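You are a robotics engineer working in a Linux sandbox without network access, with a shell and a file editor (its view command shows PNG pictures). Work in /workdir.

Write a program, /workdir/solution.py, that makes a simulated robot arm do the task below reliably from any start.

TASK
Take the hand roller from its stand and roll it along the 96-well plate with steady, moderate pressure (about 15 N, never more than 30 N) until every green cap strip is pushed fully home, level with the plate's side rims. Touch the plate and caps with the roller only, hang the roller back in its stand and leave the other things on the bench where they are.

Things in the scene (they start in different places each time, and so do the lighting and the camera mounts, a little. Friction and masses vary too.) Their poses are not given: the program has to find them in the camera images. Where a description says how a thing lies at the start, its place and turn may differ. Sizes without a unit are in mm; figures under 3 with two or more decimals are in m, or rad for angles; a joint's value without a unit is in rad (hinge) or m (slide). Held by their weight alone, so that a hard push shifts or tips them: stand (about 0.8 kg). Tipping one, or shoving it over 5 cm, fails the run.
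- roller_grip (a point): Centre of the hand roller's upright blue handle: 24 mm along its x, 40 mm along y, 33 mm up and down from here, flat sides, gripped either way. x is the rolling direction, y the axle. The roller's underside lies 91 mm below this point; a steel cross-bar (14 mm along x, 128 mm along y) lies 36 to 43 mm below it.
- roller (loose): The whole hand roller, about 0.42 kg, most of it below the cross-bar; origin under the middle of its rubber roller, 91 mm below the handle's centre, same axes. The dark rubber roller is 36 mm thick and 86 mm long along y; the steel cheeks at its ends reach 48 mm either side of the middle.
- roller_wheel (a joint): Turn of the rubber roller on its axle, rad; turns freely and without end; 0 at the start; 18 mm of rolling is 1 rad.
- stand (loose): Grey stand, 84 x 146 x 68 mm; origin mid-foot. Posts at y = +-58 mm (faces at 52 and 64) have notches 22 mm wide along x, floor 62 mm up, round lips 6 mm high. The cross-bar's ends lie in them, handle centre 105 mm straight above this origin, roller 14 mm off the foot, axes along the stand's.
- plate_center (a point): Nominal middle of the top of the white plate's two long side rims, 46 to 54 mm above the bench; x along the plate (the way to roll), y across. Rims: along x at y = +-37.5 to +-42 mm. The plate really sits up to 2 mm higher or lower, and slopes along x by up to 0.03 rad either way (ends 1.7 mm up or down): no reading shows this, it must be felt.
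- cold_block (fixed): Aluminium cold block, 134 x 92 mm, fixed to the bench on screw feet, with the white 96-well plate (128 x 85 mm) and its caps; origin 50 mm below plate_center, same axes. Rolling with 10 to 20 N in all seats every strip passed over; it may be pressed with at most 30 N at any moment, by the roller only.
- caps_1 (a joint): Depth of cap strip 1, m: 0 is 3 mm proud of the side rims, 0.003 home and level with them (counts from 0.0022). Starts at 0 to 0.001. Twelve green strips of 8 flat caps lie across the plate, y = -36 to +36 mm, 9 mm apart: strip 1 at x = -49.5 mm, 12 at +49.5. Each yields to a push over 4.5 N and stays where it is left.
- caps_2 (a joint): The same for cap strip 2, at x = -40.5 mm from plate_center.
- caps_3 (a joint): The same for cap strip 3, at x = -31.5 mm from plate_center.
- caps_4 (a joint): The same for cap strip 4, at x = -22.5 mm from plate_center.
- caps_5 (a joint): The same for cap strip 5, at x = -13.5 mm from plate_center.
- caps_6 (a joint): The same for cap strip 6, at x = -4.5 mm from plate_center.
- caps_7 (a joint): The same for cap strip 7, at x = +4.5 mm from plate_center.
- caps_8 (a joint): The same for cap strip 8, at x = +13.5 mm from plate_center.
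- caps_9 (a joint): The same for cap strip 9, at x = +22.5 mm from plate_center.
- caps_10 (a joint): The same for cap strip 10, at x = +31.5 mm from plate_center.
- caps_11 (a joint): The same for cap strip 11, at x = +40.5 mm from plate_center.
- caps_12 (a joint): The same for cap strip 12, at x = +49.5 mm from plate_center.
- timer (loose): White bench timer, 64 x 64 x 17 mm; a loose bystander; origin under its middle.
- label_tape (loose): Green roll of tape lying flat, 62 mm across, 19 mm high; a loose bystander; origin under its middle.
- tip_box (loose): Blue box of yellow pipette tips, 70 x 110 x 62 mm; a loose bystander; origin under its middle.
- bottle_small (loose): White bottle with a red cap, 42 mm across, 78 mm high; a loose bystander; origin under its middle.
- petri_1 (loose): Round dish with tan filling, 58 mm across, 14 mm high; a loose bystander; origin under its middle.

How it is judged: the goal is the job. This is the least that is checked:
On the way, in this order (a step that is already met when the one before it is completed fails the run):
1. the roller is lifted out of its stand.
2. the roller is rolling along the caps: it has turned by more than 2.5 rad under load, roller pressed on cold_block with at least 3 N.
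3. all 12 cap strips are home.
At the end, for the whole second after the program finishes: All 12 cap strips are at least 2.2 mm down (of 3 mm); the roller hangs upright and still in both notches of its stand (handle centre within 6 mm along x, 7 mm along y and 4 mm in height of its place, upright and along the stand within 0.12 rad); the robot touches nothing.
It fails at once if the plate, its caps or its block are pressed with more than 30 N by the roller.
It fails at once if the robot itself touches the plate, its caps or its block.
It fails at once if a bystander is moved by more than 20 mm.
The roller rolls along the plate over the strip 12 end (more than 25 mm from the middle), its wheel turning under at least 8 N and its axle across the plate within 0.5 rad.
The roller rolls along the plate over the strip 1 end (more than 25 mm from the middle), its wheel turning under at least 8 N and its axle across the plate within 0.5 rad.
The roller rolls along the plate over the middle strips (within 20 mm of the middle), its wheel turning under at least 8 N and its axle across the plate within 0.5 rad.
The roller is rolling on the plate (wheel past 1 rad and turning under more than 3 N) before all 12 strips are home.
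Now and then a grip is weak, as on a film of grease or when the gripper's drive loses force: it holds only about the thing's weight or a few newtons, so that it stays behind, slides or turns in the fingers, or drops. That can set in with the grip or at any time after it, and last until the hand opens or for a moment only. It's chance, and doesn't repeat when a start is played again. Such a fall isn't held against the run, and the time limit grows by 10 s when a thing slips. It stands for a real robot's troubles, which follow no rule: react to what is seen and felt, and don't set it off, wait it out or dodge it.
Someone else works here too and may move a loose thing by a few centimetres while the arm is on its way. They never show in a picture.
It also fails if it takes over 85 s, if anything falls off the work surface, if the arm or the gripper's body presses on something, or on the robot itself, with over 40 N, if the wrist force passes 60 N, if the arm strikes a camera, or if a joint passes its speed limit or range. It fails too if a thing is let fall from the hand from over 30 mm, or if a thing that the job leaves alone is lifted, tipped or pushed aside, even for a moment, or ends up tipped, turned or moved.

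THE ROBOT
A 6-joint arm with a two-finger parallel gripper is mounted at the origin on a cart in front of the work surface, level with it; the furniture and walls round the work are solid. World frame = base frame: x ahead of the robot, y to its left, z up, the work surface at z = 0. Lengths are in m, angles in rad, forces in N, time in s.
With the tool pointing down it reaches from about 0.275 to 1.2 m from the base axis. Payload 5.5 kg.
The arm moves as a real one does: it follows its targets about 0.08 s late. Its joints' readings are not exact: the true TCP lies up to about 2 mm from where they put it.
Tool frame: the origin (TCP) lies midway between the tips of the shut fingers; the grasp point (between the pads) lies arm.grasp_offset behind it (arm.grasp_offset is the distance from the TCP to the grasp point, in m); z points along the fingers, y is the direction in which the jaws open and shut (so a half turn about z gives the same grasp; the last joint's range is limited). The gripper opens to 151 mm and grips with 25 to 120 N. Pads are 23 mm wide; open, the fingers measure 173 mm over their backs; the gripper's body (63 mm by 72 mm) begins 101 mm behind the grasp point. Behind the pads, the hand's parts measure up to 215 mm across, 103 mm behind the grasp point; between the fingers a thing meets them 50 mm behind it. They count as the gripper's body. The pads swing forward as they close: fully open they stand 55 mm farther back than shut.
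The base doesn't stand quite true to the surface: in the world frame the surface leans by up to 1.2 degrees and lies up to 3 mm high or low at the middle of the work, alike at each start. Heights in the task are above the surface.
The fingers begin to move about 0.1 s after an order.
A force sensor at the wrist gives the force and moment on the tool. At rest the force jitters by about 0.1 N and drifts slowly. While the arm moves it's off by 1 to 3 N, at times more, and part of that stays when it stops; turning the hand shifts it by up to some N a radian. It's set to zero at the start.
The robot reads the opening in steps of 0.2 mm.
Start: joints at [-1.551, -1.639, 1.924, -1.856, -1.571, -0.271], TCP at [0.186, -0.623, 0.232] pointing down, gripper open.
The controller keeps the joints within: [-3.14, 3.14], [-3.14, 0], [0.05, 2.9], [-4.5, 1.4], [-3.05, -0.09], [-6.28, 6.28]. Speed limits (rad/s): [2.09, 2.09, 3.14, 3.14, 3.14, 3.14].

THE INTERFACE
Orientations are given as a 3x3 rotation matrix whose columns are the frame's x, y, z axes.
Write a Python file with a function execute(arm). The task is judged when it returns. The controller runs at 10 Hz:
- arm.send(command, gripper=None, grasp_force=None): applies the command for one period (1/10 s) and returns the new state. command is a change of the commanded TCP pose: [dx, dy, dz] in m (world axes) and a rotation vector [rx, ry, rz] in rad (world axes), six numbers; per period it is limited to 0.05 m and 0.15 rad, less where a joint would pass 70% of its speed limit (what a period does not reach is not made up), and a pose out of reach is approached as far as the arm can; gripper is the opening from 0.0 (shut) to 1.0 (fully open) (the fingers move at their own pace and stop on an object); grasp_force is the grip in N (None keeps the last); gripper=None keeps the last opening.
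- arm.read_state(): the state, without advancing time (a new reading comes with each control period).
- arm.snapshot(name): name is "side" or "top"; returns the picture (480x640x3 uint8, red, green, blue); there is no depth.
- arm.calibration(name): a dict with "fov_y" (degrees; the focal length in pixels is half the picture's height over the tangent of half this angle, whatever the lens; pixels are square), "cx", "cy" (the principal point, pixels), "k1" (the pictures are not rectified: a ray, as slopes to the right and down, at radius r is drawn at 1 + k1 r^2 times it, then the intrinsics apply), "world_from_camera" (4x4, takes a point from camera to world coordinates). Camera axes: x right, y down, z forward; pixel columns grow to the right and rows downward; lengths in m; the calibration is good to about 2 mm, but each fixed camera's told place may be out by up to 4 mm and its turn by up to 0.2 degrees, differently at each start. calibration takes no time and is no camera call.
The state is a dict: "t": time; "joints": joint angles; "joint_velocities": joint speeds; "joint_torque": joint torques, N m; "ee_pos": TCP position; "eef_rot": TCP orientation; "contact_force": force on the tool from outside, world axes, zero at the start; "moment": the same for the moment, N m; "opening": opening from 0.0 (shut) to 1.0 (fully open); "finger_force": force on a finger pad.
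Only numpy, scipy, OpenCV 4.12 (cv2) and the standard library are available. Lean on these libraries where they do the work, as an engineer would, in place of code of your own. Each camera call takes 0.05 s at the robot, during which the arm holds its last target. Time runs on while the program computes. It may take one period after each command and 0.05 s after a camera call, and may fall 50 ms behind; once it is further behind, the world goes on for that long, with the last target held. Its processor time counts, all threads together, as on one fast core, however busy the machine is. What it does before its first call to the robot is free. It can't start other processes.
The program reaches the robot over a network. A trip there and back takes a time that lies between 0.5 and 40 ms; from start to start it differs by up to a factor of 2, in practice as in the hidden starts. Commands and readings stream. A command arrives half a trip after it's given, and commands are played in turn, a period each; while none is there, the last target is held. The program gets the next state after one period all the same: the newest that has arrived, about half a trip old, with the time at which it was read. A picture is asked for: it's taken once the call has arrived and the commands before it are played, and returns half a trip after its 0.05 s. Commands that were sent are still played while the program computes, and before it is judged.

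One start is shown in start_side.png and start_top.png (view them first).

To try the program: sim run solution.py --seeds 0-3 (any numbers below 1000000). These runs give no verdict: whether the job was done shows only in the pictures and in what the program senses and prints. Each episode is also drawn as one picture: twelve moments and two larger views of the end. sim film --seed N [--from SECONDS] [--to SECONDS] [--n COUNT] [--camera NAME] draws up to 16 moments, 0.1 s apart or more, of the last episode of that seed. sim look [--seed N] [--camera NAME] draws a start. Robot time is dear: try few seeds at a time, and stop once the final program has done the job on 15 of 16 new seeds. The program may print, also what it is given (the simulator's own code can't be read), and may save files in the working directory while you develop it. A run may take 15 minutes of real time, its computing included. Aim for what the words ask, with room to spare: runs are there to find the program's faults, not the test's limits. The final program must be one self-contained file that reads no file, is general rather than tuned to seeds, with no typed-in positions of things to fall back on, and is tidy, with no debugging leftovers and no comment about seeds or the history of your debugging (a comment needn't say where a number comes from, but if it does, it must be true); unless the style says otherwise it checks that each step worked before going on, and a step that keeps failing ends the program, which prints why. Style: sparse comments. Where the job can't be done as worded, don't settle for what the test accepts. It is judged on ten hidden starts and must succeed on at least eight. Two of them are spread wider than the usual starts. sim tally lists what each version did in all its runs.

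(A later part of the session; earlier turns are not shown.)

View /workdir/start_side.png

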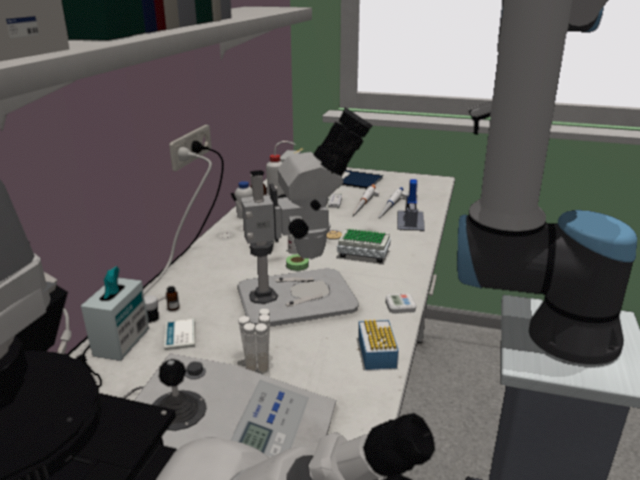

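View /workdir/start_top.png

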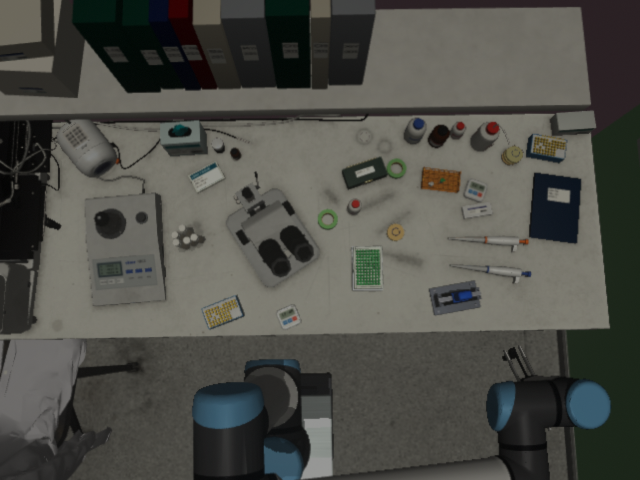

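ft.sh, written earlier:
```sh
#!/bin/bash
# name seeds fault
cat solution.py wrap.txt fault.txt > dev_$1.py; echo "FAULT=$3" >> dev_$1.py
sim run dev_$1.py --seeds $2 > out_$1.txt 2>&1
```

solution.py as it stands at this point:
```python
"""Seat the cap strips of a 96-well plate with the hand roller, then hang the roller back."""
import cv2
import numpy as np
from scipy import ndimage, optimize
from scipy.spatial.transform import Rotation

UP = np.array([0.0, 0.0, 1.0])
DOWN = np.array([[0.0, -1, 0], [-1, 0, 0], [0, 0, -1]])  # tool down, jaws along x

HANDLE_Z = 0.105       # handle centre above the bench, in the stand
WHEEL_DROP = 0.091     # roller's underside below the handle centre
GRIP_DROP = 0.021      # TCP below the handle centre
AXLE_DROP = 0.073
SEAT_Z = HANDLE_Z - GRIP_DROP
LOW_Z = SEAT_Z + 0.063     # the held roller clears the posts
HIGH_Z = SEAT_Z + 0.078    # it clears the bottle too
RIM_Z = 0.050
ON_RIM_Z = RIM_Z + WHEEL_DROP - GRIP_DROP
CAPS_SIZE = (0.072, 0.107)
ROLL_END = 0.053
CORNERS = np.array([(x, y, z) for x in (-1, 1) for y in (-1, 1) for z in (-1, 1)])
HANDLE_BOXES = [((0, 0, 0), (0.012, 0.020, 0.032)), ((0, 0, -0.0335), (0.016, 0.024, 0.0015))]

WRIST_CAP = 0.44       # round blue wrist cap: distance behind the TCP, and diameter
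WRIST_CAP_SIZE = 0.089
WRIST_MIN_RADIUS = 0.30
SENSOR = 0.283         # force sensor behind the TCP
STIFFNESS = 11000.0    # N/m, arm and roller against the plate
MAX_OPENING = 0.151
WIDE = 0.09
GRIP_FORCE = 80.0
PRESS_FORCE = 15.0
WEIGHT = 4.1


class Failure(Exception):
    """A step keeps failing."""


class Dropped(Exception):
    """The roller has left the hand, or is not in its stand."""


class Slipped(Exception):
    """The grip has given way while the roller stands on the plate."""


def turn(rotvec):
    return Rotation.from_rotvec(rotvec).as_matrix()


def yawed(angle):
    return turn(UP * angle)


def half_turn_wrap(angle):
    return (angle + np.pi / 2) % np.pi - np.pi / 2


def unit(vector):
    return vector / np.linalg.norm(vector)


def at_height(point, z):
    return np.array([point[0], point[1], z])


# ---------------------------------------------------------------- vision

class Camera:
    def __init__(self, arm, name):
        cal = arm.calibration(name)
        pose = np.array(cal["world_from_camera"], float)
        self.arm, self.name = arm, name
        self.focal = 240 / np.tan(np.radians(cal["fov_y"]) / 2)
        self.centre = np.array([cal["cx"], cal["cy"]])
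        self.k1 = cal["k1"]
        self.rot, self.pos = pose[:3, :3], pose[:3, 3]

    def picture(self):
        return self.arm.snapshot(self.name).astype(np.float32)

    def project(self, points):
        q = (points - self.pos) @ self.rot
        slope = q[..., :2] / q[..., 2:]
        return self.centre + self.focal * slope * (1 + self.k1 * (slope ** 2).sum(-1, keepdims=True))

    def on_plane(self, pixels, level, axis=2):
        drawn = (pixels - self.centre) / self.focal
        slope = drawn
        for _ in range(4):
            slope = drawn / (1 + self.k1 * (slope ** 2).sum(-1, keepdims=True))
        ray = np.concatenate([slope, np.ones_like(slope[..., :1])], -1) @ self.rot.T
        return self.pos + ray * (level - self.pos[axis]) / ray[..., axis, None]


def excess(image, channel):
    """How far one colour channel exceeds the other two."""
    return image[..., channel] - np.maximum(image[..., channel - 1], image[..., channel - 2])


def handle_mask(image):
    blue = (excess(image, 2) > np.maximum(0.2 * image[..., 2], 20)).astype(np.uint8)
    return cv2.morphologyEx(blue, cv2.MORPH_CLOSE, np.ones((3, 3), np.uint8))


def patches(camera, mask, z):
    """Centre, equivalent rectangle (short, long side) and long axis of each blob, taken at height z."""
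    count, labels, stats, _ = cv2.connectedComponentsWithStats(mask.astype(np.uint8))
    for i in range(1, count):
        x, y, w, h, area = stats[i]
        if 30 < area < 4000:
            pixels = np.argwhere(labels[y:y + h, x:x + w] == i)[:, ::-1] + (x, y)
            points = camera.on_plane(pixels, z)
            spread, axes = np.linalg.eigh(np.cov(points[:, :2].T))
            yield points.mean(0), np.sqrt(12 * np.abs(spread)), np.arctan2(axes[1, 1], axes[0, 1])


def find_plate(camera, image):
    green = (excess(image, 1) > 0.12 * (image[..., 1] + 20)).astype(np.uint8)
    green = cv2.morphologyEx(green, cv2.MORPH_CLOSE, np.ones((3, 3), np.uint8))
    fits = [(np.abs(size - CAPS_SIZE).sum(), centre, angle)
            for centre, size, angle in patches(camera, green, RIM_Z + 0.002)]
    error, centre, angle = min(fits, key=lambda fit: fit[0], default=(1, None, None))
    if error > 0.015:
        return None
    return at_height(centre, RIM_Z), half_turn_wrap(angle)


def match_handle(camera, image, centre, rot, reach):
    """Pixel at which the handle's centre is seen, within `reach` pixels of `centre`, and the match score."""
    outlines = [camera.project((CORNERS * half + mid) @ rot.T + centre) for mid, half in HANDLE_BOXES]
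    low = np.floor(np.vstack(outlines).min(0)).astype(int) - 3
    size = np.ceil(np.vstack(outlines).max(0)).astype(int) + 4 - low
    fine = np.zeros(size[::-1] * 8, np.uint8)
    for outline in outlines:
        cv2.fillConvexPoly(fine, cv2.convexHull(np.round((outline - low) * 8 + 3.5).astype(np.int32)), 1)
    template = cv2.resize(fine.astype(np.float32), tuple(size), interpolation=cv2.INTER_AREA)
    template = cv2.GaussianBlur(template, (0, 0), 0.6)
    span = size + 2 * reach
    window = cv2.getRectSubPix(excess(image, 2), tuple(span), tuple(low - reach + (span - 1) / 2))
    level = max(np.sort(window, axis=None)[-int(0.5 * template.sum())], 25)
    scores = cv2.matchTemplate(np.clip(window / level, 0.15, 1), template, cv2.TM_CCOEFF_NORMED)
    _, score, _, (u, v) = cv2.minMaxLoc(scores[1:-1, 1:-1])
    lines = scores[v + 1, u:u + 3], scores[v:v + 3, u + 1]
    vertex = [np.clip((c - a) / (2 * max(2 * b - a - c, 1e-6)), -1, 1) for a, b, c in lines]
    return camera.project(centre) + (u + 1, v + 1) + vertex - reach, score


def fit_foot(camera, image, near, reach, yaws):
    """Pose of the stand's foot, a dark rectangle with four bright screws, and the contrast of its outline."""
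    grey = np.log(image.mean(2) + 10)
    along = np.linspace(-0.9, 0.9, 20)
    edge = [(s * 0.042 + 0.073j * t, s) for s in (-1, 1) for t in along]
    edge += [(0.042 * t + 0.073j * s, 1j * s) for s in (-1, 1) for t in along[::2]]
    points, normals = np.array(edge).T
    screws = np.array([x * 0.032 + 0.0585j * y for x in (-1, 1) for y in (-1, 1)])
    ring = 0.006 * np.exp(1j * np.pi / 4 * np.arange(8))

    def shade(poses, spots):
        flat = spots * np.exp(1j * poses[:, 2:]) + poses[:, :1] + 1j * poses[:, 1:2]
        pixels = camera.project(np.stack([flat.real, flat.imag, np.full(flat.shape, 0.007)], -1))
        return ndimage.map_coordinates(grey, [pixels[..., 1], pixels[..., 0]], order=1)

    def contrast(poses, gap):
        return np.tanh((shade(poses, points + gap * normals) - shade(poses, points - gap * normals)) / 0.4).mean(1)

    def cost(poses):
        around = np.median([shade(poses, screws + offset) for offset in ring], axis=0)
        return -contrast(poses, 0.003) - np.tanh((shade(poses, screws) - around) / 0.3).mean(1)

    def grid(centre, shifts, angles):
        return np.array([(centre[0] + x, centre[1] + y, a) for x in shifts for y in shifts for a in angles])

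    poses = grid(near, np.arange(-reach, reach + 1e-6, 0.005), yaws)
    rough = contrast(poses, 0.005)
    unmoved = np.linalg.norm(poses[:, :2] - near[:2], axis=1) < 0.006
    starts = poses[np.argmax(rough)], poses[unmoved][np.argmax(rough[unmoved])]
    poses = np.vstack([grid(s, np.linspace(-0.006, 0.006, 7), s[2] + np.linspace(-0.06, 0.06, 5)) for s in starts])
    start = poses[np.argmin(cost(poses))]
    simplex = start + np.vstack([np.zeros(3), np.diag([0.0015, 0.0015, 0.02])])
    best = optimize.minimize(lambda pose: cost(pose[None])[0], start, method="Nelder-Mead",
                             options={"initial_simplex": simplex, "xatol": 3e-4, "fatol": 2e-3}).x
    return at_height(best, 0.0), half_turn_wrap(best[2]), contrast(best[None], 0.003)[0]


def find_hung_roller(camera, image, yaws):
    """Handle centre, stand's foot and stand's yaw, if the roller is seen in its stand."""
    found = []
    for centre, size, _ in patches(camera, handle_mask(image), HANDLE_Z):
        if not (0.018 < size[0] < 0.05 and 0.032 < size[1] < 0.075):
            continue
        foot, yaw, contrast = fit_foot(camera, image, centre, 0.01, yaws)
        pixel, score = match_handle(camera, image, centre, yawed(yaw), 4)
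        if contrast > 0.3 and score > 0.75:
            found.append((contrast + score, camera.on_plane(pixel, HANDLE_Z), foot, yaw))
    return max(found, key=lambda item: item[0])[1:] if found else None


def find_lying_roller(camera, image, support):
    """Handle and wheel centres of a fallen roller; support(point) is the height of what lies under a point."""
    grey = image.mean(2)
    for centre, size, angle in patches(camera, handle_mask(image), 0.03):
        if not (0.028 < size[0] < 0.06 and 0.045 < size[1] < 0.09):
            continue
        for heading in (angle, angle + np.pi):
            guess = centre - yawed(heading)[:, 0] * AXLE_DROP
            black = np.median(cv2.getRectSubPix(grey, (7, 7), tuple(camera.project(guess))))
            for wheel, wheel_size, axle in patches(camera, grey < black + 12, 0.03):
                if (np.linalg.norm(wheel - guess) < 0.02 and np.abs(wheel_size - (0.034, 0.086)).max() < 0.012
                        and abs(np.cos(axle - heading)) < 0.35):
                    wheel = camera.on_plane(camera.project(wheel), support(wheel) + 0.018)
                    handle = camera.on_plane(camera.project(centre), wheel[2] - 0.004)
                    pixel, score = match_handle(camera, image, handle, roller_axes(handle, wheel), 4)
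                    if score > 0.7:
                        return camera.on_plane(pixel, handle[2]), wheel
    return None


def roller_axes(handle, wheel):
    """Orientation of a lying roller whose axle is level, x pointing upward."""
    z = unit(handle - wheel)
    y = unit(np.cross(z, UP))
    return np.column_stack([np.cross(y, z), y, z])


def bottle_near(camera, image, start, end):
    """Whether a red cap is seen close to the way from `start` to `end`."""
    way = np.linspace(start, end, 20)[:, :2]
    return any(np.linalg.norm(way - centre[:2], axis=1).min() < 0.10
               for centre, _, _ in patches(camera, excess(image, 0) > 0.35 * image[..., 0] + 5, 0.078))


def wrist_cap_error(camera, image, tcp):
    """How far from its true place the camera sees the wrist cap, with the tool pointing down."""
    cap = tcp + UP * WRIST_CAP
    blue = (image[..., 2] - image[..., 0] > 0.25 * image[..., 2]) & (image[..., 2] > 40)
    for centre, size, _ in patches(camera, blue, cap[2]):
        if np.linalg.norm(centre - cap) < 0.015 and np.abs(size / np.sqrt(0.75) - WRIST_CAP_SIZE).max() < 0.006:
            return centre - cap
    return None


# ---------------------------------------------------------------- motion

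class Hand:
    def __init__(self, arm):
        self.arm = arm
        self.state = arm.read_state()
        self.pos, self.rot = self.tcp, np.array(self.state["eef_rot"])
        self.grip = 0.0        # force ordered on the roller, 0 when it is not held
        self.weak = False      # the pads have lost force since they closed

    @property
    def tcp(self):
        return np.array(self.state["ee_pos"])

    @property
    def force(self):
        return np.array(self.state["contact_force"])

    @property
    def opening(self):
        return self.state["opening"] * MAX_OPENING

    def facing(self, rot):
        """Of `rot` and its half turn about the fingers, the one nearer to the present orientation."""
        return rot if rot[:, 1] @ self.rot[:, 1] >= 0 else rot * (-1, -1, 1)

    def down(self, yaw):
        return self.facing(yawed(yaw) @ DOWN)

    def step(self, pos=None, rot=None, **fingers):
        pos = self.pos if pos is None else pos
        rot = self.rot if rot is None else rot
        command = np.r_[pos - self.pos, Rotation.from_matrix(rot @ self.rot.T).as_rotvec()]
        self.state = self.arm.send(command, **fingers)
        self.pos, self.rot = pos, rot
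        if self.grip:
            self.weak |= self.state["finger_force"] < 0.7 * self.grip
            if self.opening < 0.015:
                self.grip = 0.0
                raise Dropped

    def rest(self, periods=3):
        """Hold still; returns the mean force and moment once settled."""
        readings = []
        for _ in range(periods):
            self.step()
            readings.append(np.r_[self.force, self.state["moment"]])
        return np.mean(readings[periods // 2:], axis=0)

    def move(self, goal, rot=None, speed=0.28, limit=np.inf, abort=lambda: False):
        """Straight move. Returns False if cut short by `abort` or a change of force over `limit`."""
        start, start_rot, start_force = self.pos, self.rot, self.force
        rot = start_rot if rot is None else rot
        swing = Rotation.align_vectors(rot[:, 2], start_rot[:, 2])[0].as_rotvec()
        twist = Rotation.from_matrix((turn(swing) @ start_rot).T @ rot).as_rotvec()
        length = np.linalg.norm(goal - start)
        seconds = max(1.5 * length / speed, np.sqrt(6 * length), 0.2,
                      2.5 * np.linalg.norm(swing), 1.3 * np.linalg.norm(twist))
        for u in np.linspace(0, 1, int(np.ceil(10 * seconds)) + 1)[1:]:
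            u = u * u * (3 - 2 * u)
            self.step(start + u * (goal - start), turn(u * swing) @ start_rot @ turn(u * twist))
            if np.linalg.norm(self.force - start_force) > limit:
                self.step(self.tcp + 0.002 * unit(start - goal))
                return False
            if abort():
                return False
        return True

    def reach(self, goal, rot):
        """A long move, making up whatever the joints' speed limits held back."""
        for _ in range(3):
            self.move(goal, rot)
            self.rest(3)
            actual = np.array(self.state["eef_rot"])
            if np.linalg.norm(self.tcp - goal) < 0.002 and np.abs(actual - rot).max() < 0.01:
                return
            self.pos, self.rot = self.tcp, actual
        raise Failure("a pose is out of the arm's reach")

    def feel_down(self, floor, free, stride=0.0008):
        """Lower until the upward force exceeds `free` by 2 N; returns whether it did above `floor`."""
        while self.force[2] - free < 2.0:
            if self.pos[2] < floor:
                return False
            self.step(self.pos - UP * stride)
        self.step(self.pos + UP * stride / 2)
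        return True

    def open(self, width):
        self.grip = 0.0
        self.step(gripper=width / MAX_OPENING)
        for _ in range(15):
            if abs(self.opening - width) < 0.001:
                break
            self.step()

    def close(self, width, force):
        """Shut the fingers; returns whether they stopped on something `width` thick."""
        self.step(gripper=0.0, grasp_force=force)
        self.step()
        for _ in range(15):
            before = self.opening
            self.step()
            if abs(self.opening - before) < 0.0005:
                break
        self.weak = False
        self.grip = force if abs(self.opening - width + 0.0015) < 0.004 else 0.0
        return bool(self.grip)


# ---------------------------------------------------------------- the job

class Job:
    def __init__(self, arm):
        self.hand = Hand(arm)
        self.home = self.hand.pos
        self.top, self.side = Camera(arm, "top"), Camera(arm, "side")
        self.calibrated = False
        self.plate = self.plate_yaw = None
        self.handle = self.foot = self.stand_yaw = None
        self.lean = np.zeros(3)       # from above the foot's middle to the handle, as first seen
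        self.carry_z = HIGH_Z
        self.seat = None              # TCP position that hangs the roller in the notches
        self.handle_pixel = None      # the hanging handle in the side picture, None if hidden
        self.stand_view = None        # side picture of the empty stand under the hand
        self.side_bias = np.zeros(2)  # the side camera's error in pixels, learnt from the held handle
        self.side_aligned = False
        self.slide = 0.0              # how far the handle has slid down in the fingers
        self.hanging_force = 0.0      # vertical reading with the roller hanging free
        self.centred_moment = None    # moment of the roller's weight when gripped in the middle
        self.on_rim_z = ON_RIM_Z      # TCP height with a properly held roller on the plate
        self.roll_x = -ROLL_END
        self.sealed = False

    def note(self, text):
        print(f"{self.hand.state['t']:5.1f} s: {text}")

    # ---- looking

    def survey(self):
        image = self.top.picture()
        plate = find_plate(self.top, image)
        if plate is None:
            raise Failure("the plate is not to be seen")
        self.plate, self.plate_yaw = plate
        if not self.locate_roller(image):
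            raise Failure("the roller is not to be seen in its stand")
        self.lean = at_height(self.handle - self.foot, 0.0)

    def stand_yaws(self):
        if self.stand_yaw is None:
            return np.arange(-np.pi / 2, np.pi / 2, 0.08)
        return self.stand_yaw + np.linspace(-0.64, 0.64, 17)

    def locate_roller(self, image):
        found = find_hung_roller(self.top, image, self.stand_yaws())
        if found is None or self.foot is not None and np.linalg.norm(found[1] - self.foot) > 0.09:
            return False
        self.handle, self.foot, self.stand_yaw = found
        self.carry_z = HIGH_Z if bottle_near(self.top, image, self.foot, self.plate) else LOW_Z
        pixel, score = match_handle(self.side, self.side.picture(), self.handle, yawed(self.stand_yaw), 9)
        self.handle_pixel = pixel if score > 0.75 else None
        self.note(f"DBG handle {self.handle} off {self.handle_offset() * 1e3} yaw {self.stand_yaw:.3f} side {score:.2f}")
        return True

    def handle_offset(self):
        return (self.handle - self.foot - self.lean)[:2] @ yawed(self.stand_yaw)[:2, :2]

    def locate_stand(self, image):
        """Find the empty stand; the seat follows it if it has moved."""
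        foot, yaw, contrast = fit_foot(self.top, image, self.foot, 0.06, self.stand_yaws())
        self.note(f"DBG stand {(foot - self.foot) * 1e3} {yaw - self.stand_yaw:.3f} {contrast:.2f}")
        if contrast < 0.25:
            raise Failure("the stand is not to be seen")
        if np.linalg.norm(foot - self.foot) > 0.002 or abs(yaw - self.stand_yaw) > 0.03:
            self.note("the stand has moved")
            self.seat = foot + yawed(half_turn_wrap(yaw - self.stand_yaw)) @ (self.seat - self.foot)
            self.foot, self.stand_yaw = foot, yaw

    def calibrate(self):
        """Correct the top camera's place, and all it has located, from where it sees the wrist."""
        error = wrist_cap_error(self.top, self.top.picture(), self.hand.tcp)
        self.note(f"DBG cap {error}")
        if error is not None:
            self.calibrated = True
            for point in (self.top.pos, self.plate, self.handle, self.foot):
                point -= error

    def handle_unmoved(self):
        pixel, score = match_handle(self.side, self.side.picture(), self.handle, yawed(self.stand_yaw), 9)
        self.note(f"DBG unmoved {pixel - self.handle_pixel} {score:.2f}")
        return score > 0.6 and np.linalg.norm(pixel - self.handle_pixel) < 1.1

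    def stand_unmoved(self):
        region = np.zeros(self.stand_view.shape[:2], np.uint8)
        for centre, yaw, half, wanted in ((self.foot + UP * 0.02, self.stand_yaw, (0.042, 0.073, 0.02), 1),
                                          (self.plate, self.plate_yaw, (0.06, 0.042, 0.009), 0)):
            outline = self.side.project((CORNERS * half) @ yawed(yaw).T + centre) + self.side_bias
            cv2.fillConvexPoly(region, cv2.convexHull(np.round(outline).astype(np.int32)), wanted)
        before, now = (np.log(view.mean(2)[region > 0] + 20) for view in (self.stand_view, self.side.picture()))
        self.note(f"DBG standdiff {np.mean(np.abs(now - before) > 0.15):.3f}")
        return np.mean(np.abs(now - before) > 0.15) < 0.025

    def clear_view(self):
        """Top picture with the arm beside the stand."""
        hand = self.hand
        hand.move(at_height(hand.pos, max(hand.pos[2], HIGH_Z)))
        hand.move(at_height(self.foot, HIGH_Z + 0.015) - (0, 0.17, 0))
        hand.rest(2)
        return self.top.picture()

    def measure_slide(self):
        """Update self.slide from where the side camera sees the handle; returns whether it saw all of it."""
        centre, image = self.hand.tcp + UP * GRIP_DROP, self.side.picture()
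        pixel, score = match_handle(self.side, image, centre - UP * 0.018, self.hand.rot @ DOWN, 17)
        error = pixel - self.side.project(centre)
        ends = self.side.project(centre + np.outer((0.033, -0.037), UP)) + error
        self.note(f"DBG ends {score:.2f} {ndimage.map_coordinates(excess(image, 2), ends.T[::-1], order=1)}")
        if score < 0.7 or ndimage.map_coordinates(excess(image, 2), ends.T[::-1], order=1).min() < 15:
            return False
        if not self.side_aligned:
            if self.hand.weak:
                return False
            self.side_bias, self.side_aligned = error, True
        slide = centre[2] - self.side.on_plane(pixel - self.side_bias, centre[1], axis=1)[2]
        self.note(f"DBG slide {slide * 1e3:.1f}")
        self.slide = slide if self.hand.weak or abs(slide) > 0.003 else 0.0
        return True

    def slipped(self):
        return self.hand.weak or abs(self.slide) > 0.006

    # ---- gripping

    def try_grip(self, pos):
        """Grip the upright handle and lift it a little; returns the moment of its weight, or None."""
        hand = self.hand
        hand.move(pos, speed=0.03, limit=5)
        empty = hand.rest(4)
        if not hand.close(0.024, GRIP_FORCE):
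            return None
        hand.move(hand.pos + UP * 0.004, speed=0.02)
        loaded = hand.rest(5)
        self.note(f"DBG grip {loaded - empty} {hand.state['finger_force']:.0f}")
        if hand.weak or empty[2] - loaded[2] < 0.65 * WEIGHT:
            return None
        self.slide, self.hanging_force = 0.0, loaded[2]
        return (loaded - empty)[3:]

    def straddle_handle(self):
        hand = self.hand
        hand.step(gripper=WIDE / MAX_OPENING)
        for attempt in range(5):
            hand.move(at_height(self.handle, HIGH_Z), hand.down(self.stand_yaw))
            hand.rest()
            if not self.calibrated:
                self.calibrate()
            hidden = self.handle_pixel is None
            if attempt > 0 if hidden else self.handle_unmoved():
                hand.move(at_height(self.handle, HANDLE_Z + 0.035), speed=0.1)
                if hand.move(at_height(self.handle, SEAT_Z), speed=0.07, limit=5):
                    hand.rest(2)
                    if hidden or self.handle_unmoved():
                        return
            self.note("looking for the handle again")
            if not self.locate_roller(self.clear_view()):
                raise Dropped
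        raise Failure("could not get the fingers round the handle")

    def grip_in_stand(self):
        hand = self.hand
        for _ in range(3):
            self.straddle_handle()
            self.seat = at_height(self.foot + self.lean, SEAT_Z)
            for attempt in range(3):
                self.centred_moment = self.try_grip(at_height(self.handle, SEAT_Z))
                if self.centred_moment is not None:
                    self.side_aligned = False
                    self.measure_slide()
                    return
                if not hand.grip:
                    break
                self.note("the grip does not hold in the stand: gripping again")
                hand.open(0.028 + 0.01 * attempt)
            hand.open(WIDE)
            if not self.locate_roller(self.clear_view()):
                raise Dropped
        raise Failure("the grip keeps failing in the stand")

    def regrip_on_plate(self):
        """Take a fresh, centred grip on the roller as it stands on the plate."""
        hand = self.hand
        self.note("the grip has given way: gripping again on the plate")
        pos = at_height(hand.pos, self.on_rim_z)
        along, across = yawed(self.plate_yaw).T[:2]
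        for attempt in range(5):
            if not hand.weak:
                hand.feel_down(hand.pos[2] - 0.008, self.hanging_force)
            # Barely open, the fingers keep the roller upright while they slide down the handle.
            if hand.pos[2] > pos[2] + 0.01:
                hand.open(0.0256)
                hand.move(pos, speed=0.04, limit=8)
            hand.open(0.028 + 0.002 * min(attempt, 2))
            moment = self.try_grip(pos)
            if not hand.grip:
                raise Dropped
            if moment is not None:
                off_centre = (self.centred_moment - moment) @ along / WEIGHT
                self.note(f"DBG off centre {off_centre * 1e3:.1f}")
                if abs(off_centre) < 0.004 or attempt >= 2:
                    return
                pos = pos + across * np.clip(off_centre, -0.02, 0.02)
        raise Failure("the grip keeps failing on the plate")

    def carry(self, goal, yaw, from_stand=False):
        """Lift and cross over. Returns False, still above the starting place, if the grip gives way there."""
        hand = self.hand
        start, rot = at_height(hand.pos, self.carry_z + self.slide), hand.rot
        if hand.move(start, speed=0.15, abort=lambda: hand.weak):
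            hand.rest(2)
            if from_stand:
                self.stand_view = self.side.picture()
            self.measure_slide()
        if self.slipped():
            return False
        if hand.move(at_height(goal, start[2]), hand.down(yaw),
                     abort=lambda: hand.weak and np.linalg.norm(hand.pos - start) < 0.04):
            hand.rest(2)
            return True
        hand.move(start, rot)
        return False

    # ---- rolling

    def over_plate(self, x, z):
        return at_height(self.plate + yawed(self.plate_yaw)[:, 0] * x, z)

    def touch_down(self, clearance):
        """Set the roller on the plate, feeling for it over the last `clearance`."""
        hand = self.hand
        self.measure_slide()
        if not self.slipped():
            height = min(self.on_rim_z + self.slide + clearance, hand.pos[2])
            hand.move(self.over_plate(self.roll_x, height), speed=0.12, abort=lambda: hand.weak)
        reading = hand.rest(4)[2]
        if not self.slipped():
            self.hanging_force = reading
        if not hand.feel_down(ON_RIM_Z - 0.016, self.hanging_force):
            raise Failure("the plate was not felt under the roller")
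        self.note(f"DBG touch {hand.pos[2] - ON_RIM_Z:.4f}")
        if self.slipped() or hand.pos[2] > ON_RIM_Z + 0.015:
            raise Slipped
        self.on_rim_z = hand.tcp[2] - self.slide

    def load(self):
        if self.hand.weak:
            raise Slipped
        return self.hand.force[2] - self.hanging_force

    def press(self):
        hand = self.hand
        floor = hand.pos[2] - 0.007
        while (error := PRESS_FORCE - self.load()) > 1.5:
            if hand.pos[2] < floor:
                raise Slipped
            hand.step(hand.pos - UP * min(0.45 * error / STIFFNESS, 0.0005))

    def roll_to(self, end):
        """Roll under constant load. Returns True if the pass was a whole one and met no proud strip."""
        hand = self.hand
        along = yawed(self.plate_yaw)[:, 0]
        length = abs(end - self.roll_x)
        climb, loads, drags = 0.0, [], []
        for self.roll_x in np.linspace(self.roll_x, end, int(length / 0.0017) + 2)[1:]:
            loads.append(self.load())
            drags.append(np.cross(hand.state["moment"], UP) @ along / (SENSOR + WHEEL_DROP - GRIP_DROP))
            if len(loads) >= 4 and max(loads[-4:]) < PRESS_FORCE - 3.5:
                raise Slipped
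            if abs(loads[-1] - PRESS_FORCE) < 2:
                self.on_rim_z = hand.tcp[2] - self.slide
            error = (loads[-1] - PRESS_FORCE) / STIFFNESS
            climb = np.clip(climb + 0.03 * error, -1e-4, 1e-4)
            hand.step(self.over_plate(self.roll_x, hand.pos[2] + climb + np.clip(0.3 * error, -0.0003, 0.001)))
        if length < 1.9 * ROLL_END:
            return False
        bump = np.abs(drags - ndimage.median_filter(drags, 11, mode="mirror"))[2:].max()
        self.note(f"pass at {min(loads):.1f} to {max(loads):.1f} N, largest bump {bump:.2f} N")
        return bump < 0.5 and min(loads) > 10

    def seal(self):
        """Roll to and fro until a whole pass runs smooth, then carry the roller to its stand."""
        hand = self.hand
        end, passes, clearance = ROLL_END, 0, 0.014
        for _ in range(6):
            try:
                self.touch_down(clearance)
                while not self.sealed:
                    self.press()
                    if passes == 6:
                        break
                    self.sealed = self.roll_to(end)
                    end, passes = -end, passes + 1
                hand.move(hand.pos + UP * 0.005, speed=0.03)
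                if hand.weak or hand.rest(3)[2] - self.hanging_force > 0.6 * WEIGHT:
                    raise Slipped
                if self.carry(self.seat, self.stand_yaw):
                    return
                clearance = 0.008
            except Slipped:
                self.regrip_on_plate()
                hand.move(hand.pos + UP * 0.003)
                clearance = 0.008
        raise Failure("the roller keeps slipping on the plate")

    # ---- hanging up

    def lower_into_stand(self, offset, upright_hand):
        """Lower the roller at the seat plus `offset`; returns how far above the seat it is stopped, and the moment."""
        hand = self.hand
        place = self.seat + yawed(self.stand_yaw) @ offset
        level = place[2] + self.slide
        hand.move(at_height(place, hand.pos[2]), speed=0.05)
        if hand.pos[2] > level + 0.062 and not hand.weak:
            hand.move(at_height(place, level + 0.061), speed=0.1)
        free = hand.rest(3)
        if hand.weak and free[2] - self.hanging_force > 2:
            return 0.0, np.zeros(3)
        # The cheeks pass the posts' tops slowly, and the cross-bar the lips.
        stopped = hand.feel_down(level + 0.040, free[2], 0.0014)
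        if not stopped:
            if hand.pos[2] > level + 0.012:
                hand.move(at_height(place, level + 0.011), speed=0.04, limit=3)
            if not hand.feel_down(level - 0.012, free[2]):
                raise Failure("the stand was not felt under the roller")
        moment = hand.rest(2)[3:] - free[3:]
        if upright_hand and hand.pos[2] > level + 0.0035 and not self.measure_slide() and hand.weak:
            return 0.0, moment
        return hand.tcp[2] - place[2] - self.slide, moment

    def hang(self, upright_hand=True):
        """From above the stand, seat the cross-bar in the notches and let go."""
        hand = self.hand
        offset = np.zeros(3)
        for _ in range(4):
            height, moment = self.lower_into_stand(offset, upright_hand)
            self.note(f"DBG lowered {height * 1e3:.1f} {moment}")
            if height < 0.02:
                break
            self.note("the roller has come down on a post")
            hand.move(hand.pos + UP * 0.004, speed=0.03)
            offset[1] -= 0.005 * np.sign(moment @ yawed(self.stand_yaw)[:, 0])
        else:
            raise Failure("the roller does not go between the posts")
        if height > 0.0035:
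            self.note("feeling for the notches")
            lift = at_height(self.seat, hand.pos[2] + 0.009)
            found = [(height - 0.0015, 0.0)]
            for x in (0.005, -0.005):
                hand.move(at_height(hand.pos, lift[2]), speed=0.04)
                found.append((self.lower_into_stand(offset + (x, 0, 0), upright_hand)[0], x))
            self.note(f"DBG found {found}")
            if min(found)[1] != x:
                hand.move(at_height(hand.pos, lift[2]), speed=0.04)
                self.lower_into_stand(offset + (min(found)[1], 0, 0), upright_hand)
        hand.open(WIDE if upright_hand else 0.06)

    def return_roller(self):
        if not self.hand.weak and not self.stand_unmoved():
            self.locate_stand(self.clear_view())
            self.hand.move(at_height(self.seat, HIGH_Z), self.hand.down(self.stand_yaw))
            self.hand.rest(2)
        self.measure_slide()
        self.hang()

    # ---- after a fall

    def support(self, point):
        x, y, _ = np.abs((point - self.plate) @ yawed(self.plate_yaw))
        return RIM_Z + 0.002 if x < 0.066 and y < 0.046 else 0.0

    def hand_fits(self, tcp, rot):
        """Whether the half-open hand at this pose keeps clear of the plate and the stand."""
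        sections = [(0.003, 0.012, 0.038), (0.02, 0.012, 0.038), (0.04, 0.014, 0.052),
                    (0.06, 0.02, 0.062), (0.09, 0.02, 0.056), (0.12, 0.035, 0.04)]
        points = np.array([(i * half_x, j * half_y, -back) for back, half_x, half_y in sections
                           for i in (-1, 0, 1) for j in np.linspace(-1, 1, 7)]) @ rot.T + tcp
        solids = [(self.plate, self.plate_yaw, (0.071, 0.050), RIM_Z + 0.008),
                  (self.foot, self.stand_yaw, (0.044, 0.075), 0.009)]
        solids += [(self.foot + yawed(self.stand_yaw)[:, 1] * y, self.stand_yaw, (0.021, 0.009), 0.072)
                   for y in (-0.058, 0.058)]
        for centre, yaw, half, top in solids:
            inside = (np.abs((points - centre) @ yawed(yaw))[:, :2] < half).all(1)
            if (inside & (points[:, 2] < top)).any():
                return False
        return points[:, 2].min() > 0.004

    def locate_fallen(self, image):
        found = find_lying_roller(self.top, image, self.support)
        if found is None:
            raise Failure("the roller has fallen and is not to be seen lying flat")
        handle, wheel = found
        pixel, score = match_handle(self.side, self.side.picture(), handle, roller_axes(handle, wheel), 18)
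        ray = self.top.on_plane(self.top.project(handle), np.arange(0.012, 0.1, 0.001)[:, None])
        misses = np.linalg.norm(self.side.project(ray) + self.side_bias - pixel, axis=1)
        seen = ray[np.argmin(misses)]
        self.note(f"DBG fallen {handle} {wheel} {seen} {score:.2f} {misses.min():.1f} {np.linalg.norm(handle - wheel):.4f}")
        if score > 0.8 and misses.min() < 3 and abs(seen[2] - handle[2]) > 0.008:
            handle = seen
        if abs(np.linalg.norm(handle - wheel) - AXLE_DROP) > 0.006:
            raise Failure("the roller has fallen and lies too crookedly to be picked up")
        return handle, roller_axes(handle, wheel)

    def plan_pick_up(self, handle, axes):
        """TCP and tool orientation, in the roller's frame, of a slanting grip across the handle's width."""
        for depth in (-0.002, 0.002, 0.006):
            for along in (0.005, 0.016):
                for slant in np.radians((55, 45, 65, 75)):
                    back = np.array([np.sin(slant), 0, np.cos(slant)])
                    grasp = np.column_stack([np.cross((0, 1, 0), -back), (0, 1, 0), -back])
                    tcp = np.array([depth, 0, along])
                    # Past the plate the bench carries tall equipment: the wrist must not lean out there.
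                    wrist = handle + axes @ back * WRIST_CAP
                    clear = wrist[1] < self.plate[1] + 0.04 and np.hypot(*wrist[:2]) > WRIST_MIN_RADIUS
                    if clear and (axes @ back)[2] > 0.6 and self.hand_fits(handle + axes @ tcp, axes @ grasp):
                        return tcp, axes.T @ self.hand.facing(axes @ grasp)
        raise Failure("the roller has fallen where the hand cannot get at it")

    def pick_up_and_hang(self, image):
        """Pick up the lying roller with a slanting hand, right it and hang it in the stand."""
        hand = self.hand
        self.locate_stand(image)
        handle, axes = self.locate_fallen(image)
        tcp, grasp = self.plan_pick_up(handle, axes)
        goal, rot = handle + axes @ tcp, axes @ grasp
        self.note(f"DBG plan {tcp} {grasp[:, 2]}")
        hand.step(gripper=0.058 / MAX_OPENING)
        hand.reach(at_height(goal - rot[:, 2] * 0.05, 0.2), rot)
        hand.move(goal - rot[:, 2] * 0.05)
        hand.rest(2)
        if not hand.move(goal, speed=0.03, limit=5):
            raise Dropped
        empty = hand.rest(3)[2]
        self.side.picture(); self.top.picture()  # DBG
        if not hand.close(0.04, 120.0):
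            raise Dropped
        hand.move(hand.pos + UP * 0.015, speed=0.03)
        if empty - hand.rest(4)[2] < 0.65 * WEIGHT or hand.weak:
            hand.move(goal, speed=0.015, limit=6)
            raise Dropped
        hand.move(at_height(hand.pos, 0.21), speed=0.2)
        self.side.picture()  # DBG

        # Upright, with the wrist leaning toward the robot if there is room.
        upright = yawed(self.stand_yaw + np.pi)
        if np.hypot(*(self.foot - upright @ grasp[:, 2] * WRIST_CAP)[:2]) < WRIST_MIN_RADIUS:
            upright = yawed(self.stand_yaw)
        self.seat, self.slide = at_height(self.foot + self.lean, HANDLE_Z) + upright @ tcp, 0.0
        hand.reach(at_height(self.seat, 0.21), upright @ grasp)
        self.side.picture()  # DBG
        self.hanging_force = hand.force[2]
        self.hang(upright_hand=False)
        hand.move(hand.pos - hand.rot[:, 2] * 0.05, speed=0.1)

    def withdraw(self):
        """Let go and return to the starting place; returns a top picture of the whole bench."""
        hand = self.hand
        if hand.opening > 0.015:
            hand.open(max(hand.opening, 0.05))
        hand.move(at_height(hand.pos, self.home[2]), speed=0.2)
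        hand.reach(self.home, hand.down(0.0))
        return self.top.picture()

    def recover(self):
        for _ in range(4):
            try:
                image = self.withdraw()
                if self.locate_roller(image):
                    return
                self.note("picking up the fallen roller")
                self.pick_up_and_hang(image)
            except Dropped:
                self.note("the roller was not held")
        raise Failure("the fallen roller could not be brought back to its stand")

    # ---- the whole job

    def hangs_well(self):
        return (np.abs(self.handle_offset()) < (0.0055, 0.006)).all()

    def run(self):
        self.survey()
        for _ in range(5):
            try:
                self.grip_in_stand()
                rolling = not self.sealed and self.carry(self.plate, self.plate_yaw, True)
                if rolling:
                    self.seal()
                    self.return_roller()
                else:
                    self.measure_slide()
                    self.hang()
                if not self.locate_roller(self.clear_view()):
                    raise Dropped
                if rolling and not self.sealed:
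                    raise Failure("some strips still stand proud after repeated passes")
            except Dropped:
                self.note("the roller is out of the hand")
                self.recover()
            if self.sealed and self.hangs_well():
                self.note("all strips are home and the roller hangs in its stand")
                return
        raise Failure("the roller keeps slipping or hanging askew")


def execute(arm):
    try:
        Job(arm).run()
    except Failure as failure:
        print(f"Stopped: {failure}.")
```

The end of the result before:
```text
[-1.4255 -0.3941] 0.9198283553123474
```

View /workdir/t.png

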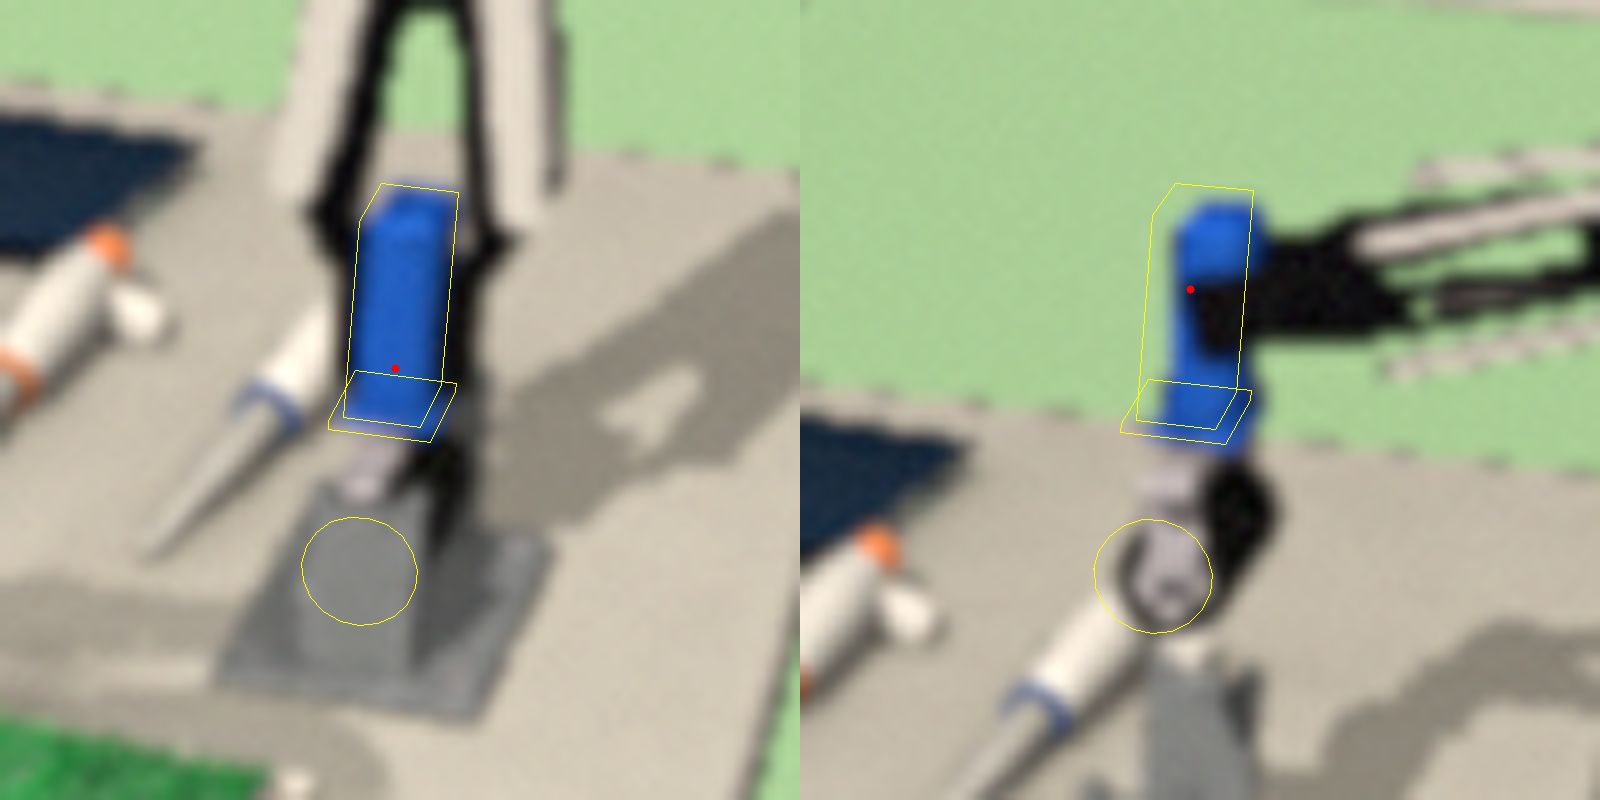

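```bash
cd /workdir; cat > edit7.py <<'E'
import re
s=open('solution.py').read()
def rep(a,b):
    global s
    assert s.count(a)>=1,a
    s=s.replace(a,b)
def between(a,b,new):
    global s
    i=s.index(a); j=s.index(b,i); s=s[:i]+new+s[j:]
s=''.join(l for l in s.splitlines(True) if '# DBG' not in l)
between('    def feel_down','    def open(','''    def feel_down(self, floor, free, stride=0.0008):
        """Lower until something carries the roller; returns whether it did above `floor`."""
        while self.pos[2] > floor:
            if self.force[2] - free < 2.0:
                self.step(self.pos - UP * stride)
                continue
            self.step(self.pos + UP * stride / 2 * (self.force[2] - free > 6.0))
            self.step()
            # The force reading can drift, but the arm only stops sagging on real contact.
            if self.tcp[2] > self.pos[2] - 0.0002:
                return True
            free = self.force[2]
        return False

''')
rep("abs(self.opening - width + 0.0015) < 0.004","0.75 < self.opening / width < 1.1")
rep('mode="mirror"))[2:].max()','mode="mirror"))[3:].max()')
rep('''        for attempt in range(5):
            hand.move(at_height(self.handle, HIGH_Z), hand.down(self.stand_yaw))''','''        confirmed = False
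        for _ in range(5):
            hand.move(at_height(self.handle, HIGH_Z), hand.down(self.stand_yaw))''')
rep('''            hidden = self.handle_pixel is None
            if attempt > 0 if hidden else self.handle_unmoved():''','''            if confirmed or self.handle_unmoved():''')
rep("if hidden or self.handle_unmoved()","if confirmed or self.handle_unmoved()")
rep('''            self.note("looking for the handle again")
            if not self.locate_roller(self.clear_view()):
                raise Dropped
''','''            self.note("looking for the handle again")
            before = self.handle
            if not self.locate_roller(self.clear_view()):
                raise Dropped
            confirmed = np.linalg.norm(self.handle - before) < 0.003
''')
rep('''    def handle_unmoved(self):
''','''    def handle_unmoved(self):
        if self.handle_pixel is None:
            return False
''')
between("        # The cheeks pass the posts","        moment = hand.rest(2)",'''        if not (hand.feel_down(level + 0.009, free[2], 0.0014) or hand.feel_down(level - 0.012, hand.force[2])):
            raise Failure("the stand was not felt under the roller")
''')
rep("or hand.feel_down(level - 0.012, hand.force[2])","or hand.feel_down(level - 0.012, free[2])")
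rep("(0.071, 0.050), RIM_Z + 0.008)","(0.071, 0.050), RIM_Z + 0.011)")
rep('''        self.hanging_force = hand.force[2]
''','''        centre = hand.tcp - upright @ tcp
        pixel, score = match_handle(self.side, self.side.picture(), centre, upright, 8)
        if score > 0.55:
            self.seat += centre - self.side.on_plane(pixel - self.side_bias, centre[1], axis=1)
        self.note(f"DBG inhand {score:.2f} {centre - self.side.on_plane(pixel - self.side_bias, centre[1], axis=1)}")
        self.hanging_force = hand.force[2]
''')
between("    def recover(self):","    # ---- the whole job",'''    def recover(self):
        """Find the roller, and bring it back to its stand if it is not there."""
        attempts = 0
        while not self.locate_roller(image := self.withdraw()):
            if attempts == 3:
                raise Failure("the fallen roller could not be brought back to its stand")
            attempts += 1
            self.note("picking up the fallen roller")
            try:
                self.pick_up_and_hang(image)
            except Dropped:
                self.note("the roller was not held")

''')
open('solution.py','w').write(s)
E
python3 edit7.py
cat solution.py wrap.txt > dev_M.py; cat >> dev_M.py <<'E'
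_s=Job.survey
def survey(self):
    _s(self); d=np.array([-.012,-.028,0]); b=self.side.project(self.handle+d)-self.side.project(self.handle)
    self.handle+=d; self.foot+=d; self.handle_pixel+=b
Job.survey=survey
_r=Job.return_roller
def rr(self):
    d=np.array([.02,-.025,0]); self.seat=self.seat+d; self.foot=self.foot+d; self.stand_yaw+=.15; self.stand_view=np.roll(self.stand_view,3,0)
    self.hand.move(at_height(self.seat,self.hand.pos[2]),self.hand.down(self.stand_yaw)); _r(self)
Job.return_roller=rr
E
cat solution.py wrap.txt > dev_N.py; cat >> dev_N.py <<'E'
_r=Job.return_roller
def rr(self):
    self.seat=self.seat+yawed(self.stand_yaw)@[.006,.007,0]; self.measure_slide(); self.hang()
Job.return_roller=rr
E
sim run dev_M.py --seeds 40 > out_M.txt & sim run dev_N.py --seeds 41 > out_N.txt & ./ft.sh A 23 "('move<carry<run',11,.0243,5)" & ./ft.sh B 6 "('move<carry<run',12,.0243,5)" & wait; cat out_[MNAB].txt | grep -v -e ends
```

```text
seed 23: ran (82.68 s, 0.24 s of it while the program computed)
  peaks (forces smoothed over 0.04 s; joint_speed as a share of its limit): {'wrist_N': 16.28, 'joint_speed': 0.33}
  printed:
      0.0 s: DBG handle [ 0.4538 -0.5185  0.105 ] off [0.5055 2.8516] yaw -0.033 side 0.89
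      2.2 s: DBG cap [-0.0011  0.0001  0.    ]
      2.2 s: DBG unmoved [ 0.0252 -0.2804] 0.89
      4.2 s: DBG unmoved [ 0.0448 -0.2506] 0.89
      6.5 s: DBG grip [-0.0548 -0.235  -4.4262 -0.0468 -0.0161 -0.0052] 80
      6.5 s: DBG slide 0.0
      7.3 s: DBG slide 0.5
    INJECT 7.8833
      8.6 s: the roller is out of the hand
     12.2 s: picking up the fallen roller
     12.2 s: DBG stand [0.7824 0.1904 0.    ] 0.011 0.60
     12.2 s: DBG fallen [ 0.5515 -0.3637  0.014 ] [ 0.5643 -0.434   0.018 ] [ 0.5504 -0.3625  0.022 ] 0.62 1.3 0.0715
     12.2 s: DBG plan [-0.002  0.     0.005] [-0.9659 -0.     -0.2588]
     25.9 s: DBG inhand 0.78 [0.006  0.     0.0009]
     31.8 s: DBG lowered 4.0 [-0.303  -2.7378  0.5146]
     31.8 s: feeling for the notches
     35.6 s: DBG found [(np.float64(0.0024874674826020084), 0.0), (np.float64(0.008397938066011884), 0.005), (np.float64(0.003955109404657167), -0.005)]
     43.4 s: DBG handle [ 0.4565 -0.52    0.105 ] off [ 0.2594 -2.1271] yaw -0.003 side 0.90
     45.5 s: DBG unmoved [ 0.1706 -0.0985] 0.91
     47.5 s: DBG unmoved [ 0.1822 -0.0936] 0.91
     49.7 s: DBG grip [ 0.17   -0.2471 -4.2065 -0.05   -0.019   0.0004] 80
     49.7 s: DBG slide 0.0
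     50.6 s: DBG slide 0.7
     52.4 s: DBG slide -1.7
     55.8 s: DBG touch -0.0020
     63.1 s: pass at 13.3 to 16.6 N, largest bump 1.70 N
     69.4 s: pass at 14.1 to 15.9 N, largest bump 0.13 N
     70.7 s: DBG slide -0.9
     72.5 s: DBG standdiff 0.002
     72.5 s: DBG slide 0.1
     78.5 s: DBG lowered 0.4 [-0.157  -0.1461  0.0131]
     81.1 s: DBG handle [ 0.4579 -0.518   0.105 ] off [ 1.535  -0.2612] yaw -0.006 side 0.90
     81.1 s: all strips are home and the roller hangs in its stand
    /workdir/logs/r029_971.pkl
seed 23 drawn, picture: /workdir/pics/film_44_23.png
1 run
seed 6: ran (82.4 s, 0.54 s of it while the program computed)
  peaks (forces smoothed over 0.04 s; joint_speed as a share of its limit): {'wrist_N': 14.09, 'joint_speed': 0.3}
  printed:
      0.0 s: DBG handle [ 0.4442 -0.5151  0.105 ] off [0.4019 1.929 ] yaw -0.230 side 0.89
      2.2 s: DBG cap [ 0.0009 -0.0016 -0.    ]
      2.2 s: DBG unmoved [-0.0756  0.2574] 0.89
      4.3 s: DBG unmoved [-0.0645  0.3209] 0.89
      6.5 s: DBG grip [ 0.0276  0.1128 -4.2839 -0.0409 -0.021   0.0022] 80
      6.5 s: DBG slide 0.0
      7.4 s: DBG slide 0.2
    INJECT 8.025
      8.7 s: the roller is out of the hand
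     12.3 s: picking up the fallen roller
     12.3 s: DBG stand [ 0.5574 -1.8042 -0.    ] 0.015 0.37
     12.3 s: DBG fallen [ 0.5472 -0.4054  0.014 ] [ 0.4724 -0.4052  0.018 ] [ 0.5457 -0.4035  0.026 ] 0.74 1.3 0.0748
     12.3 s: DBG plan [-0.002  0.     0.005] [-0.8192 -0.     -0.5736]
     27.1 s: DBG inhand 0.73 [0.0101 0.     0.0115]
     32.9 s: DBG lowered 4.8 [-0.1971 -1.7017 -0.0892]
     32.9 s: feeling for the notches
     37.0 s: DBG found [(np.float64(0.0032852021106459114), 0.0), (np.float64(0.004650106774276089), 0.005), (np.float64(0.008516224952834592), -0.005)]
     43.7 s: DBG handle [ 0.444  -0.5122  0.105 ] off [-0.0772  2.5742] yaw -0.223 side 0.92
     45.9 s: DBG unmoved [-0.0347  0.2487] 0.92
     47.9 s: DBG unmoved [-0.0382  0.2947] 0.91
     50.2 s: DBG grip [-0.117  -0.0396 -4.5261 -0.0557 -0.02    0.0005] 80
     50.2 s: DBG slide 0.0
     51.0 s: DBG slide -0.2
     52.8 s: DBG slide -0.9
     55.9 s: DBG touch -0.0004
     62.9 s: pass at 13.5 to 16.8 N, largest bump 2.14 N
     69.2 s: pass at 14.2 to 15.6 N, largest bump 0.09 N
     70.4 s: DBG slide -0.6
     72.1 s: DBG standdiff 0.000
     72.1 s: DBG slide -0.3
     78.2 s: DBG lowered 0.5 [-0.0495 -0.0598  0.0009]
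     80.8 s: DBG handle [ 0.4461 -0.5151  0.105 ] off [2.6027 0.2221] yaw -0.224 side 0.90
     80.8 s: all strips are home and the roller hangs in its stand
    /workdir/logs/r030_120.pkl
seed 6 drawn, picture: /workdir/pics/film_43_6.png
1 run
seed 40: ran (45.53 s, 0.47 s of it while the program computed)
  peaks (forces smoothed over 0.04 s; joint_speed as a share of its limit): {'wrist_N': 13.07, 'joint_speed': 0.22}
  printed:
      0.0 s: DBG handle [ 0.5217 -0.4334  0.105 ] off [-0.7777  1.9744] yaw 0.130 side 0.90
      2.6 s: DBG cap [-0.0069 -0.0019  0.    ]
      2.6 s: DBG unmoved [-5.8399  2.7089] 0.91
      2.6 s: looking for the handle again
      4.3 s: DBG handle [ 0.5286 -0.4314  0.105 ] off [0.0346 0.0227] yaw 0.131 side 0.90
      5.9 s: DBG unmoved [ 0.0113 -0.0458] 0.90
      7.9 s: DBG unmoved [-0.0476  0.3673] 0.89
     10.1 s: DBG grip [-0.12   -0.2277 -4.3363 -0.0584 -0.0361  0.0063] 80
     10.1 s: DBG slide 0.0
     11.0 s: DBG slide -0.9
     12.4 s: DBG slide -2.5
     15.0 s: DBG touch 0.0044
     22.4 s: pass at 13.1 to 16.7 N, largest bump 1.90 N
     28.7 s: pass at 14.1 to 16.0 N, largest bump 0.14 N
     29.9 s: DBG slide -1.1
     31.9 s: DBG standdiff 0.489
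     33.5 s: DBG stand [-19.9198  24.6438   0.    ] -0.148 0.63
     33.5 s: the stand has moved
     35.1 s: DBG slide -1.5
     41.3 s: DBG lowered 0.5 [-0.0203 -0.1303  0.0014]
     43.9 s: DBG handle [ 0.5307 -0.4316  0.105 ] off [ 2.2063 -0.2941] yaw 0.139 side 0.90
     43.9 s: all strips are home and the roller hangs in its stand
    /workdir/logs/r028_808.pkl
seed 40 drawn, picture: /workdir/pics/film_41_40.png
1 run
seed 41: ran (37.2 s, 0.07 s of it while the program computed)
  peaks (forces smoothed over 0.04 s; joint_speed as a share of its limit): {'wrist_N': 13.81, 'joint_speed': 0.2}
  printed:
      0.0 s: DBG handle [ 0.4598 -0.4712  0.105 ] off [-0.431   1.6067] yaw 0.062 side 0.92
      2.4 s: DBG cap [-0.0038  0.0017  0.    ]
      2.4 s: DBG unmoved [-0.0594  0.3889] 0.90
      4.4 s: DBG unmoved [0.0512 0.319 ] 0.90
      6.7 s: DBG grip [ 0.1968  0.2759 -3.9649 -0.0243 -0.0188  0.0032] 80
      6.7 s: DBG slide 0.0
      7.6 s: DBG slide -0.3
      9.2 s: DBG slide -3.1
     12.2 s: DBG touch -0.0019
     19.1 s: pass at 13.5 to 16.8 N, largest bump 1.91 N
     25.4 s: pass at 13.8 to 15.5 N, largest bump 0.12 N
     26.6 s: DBG slide -1.5
     28.0 s: DBG slide -0.5
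     30.5 s: DBG slide -0.3
     30.5 s: DBG lowered 40.3 [-1.003   0.2098  0.0165]
     30.5 s: the roller has come down on a post
     32.0 s: DBG slide -0.5
     32.0 s: DBG lowered 41.3 [0.2107 0.8913 0.1027]
     32.0 s: the roller has come down on a post
     33.8 s: DBG slide -0.3
     33.8 s: DBG lowered 34.8 [-0.8159  0.0012  0.0094]
     33.8 s: the roller has come down on a post
     35.4 s: DBG slide 0.1
     35.4 s: DBG lowered 34.7 [-0.049  -0.1149  0.0099]
     35.4 s: the roller has come down on a post
    Stopped: the roller does not go between the posts.
    /workdir/logs/r027_676.pkl
seed 41 drawn, picture: /workdir/pics/film_42_41.png
1 run
```

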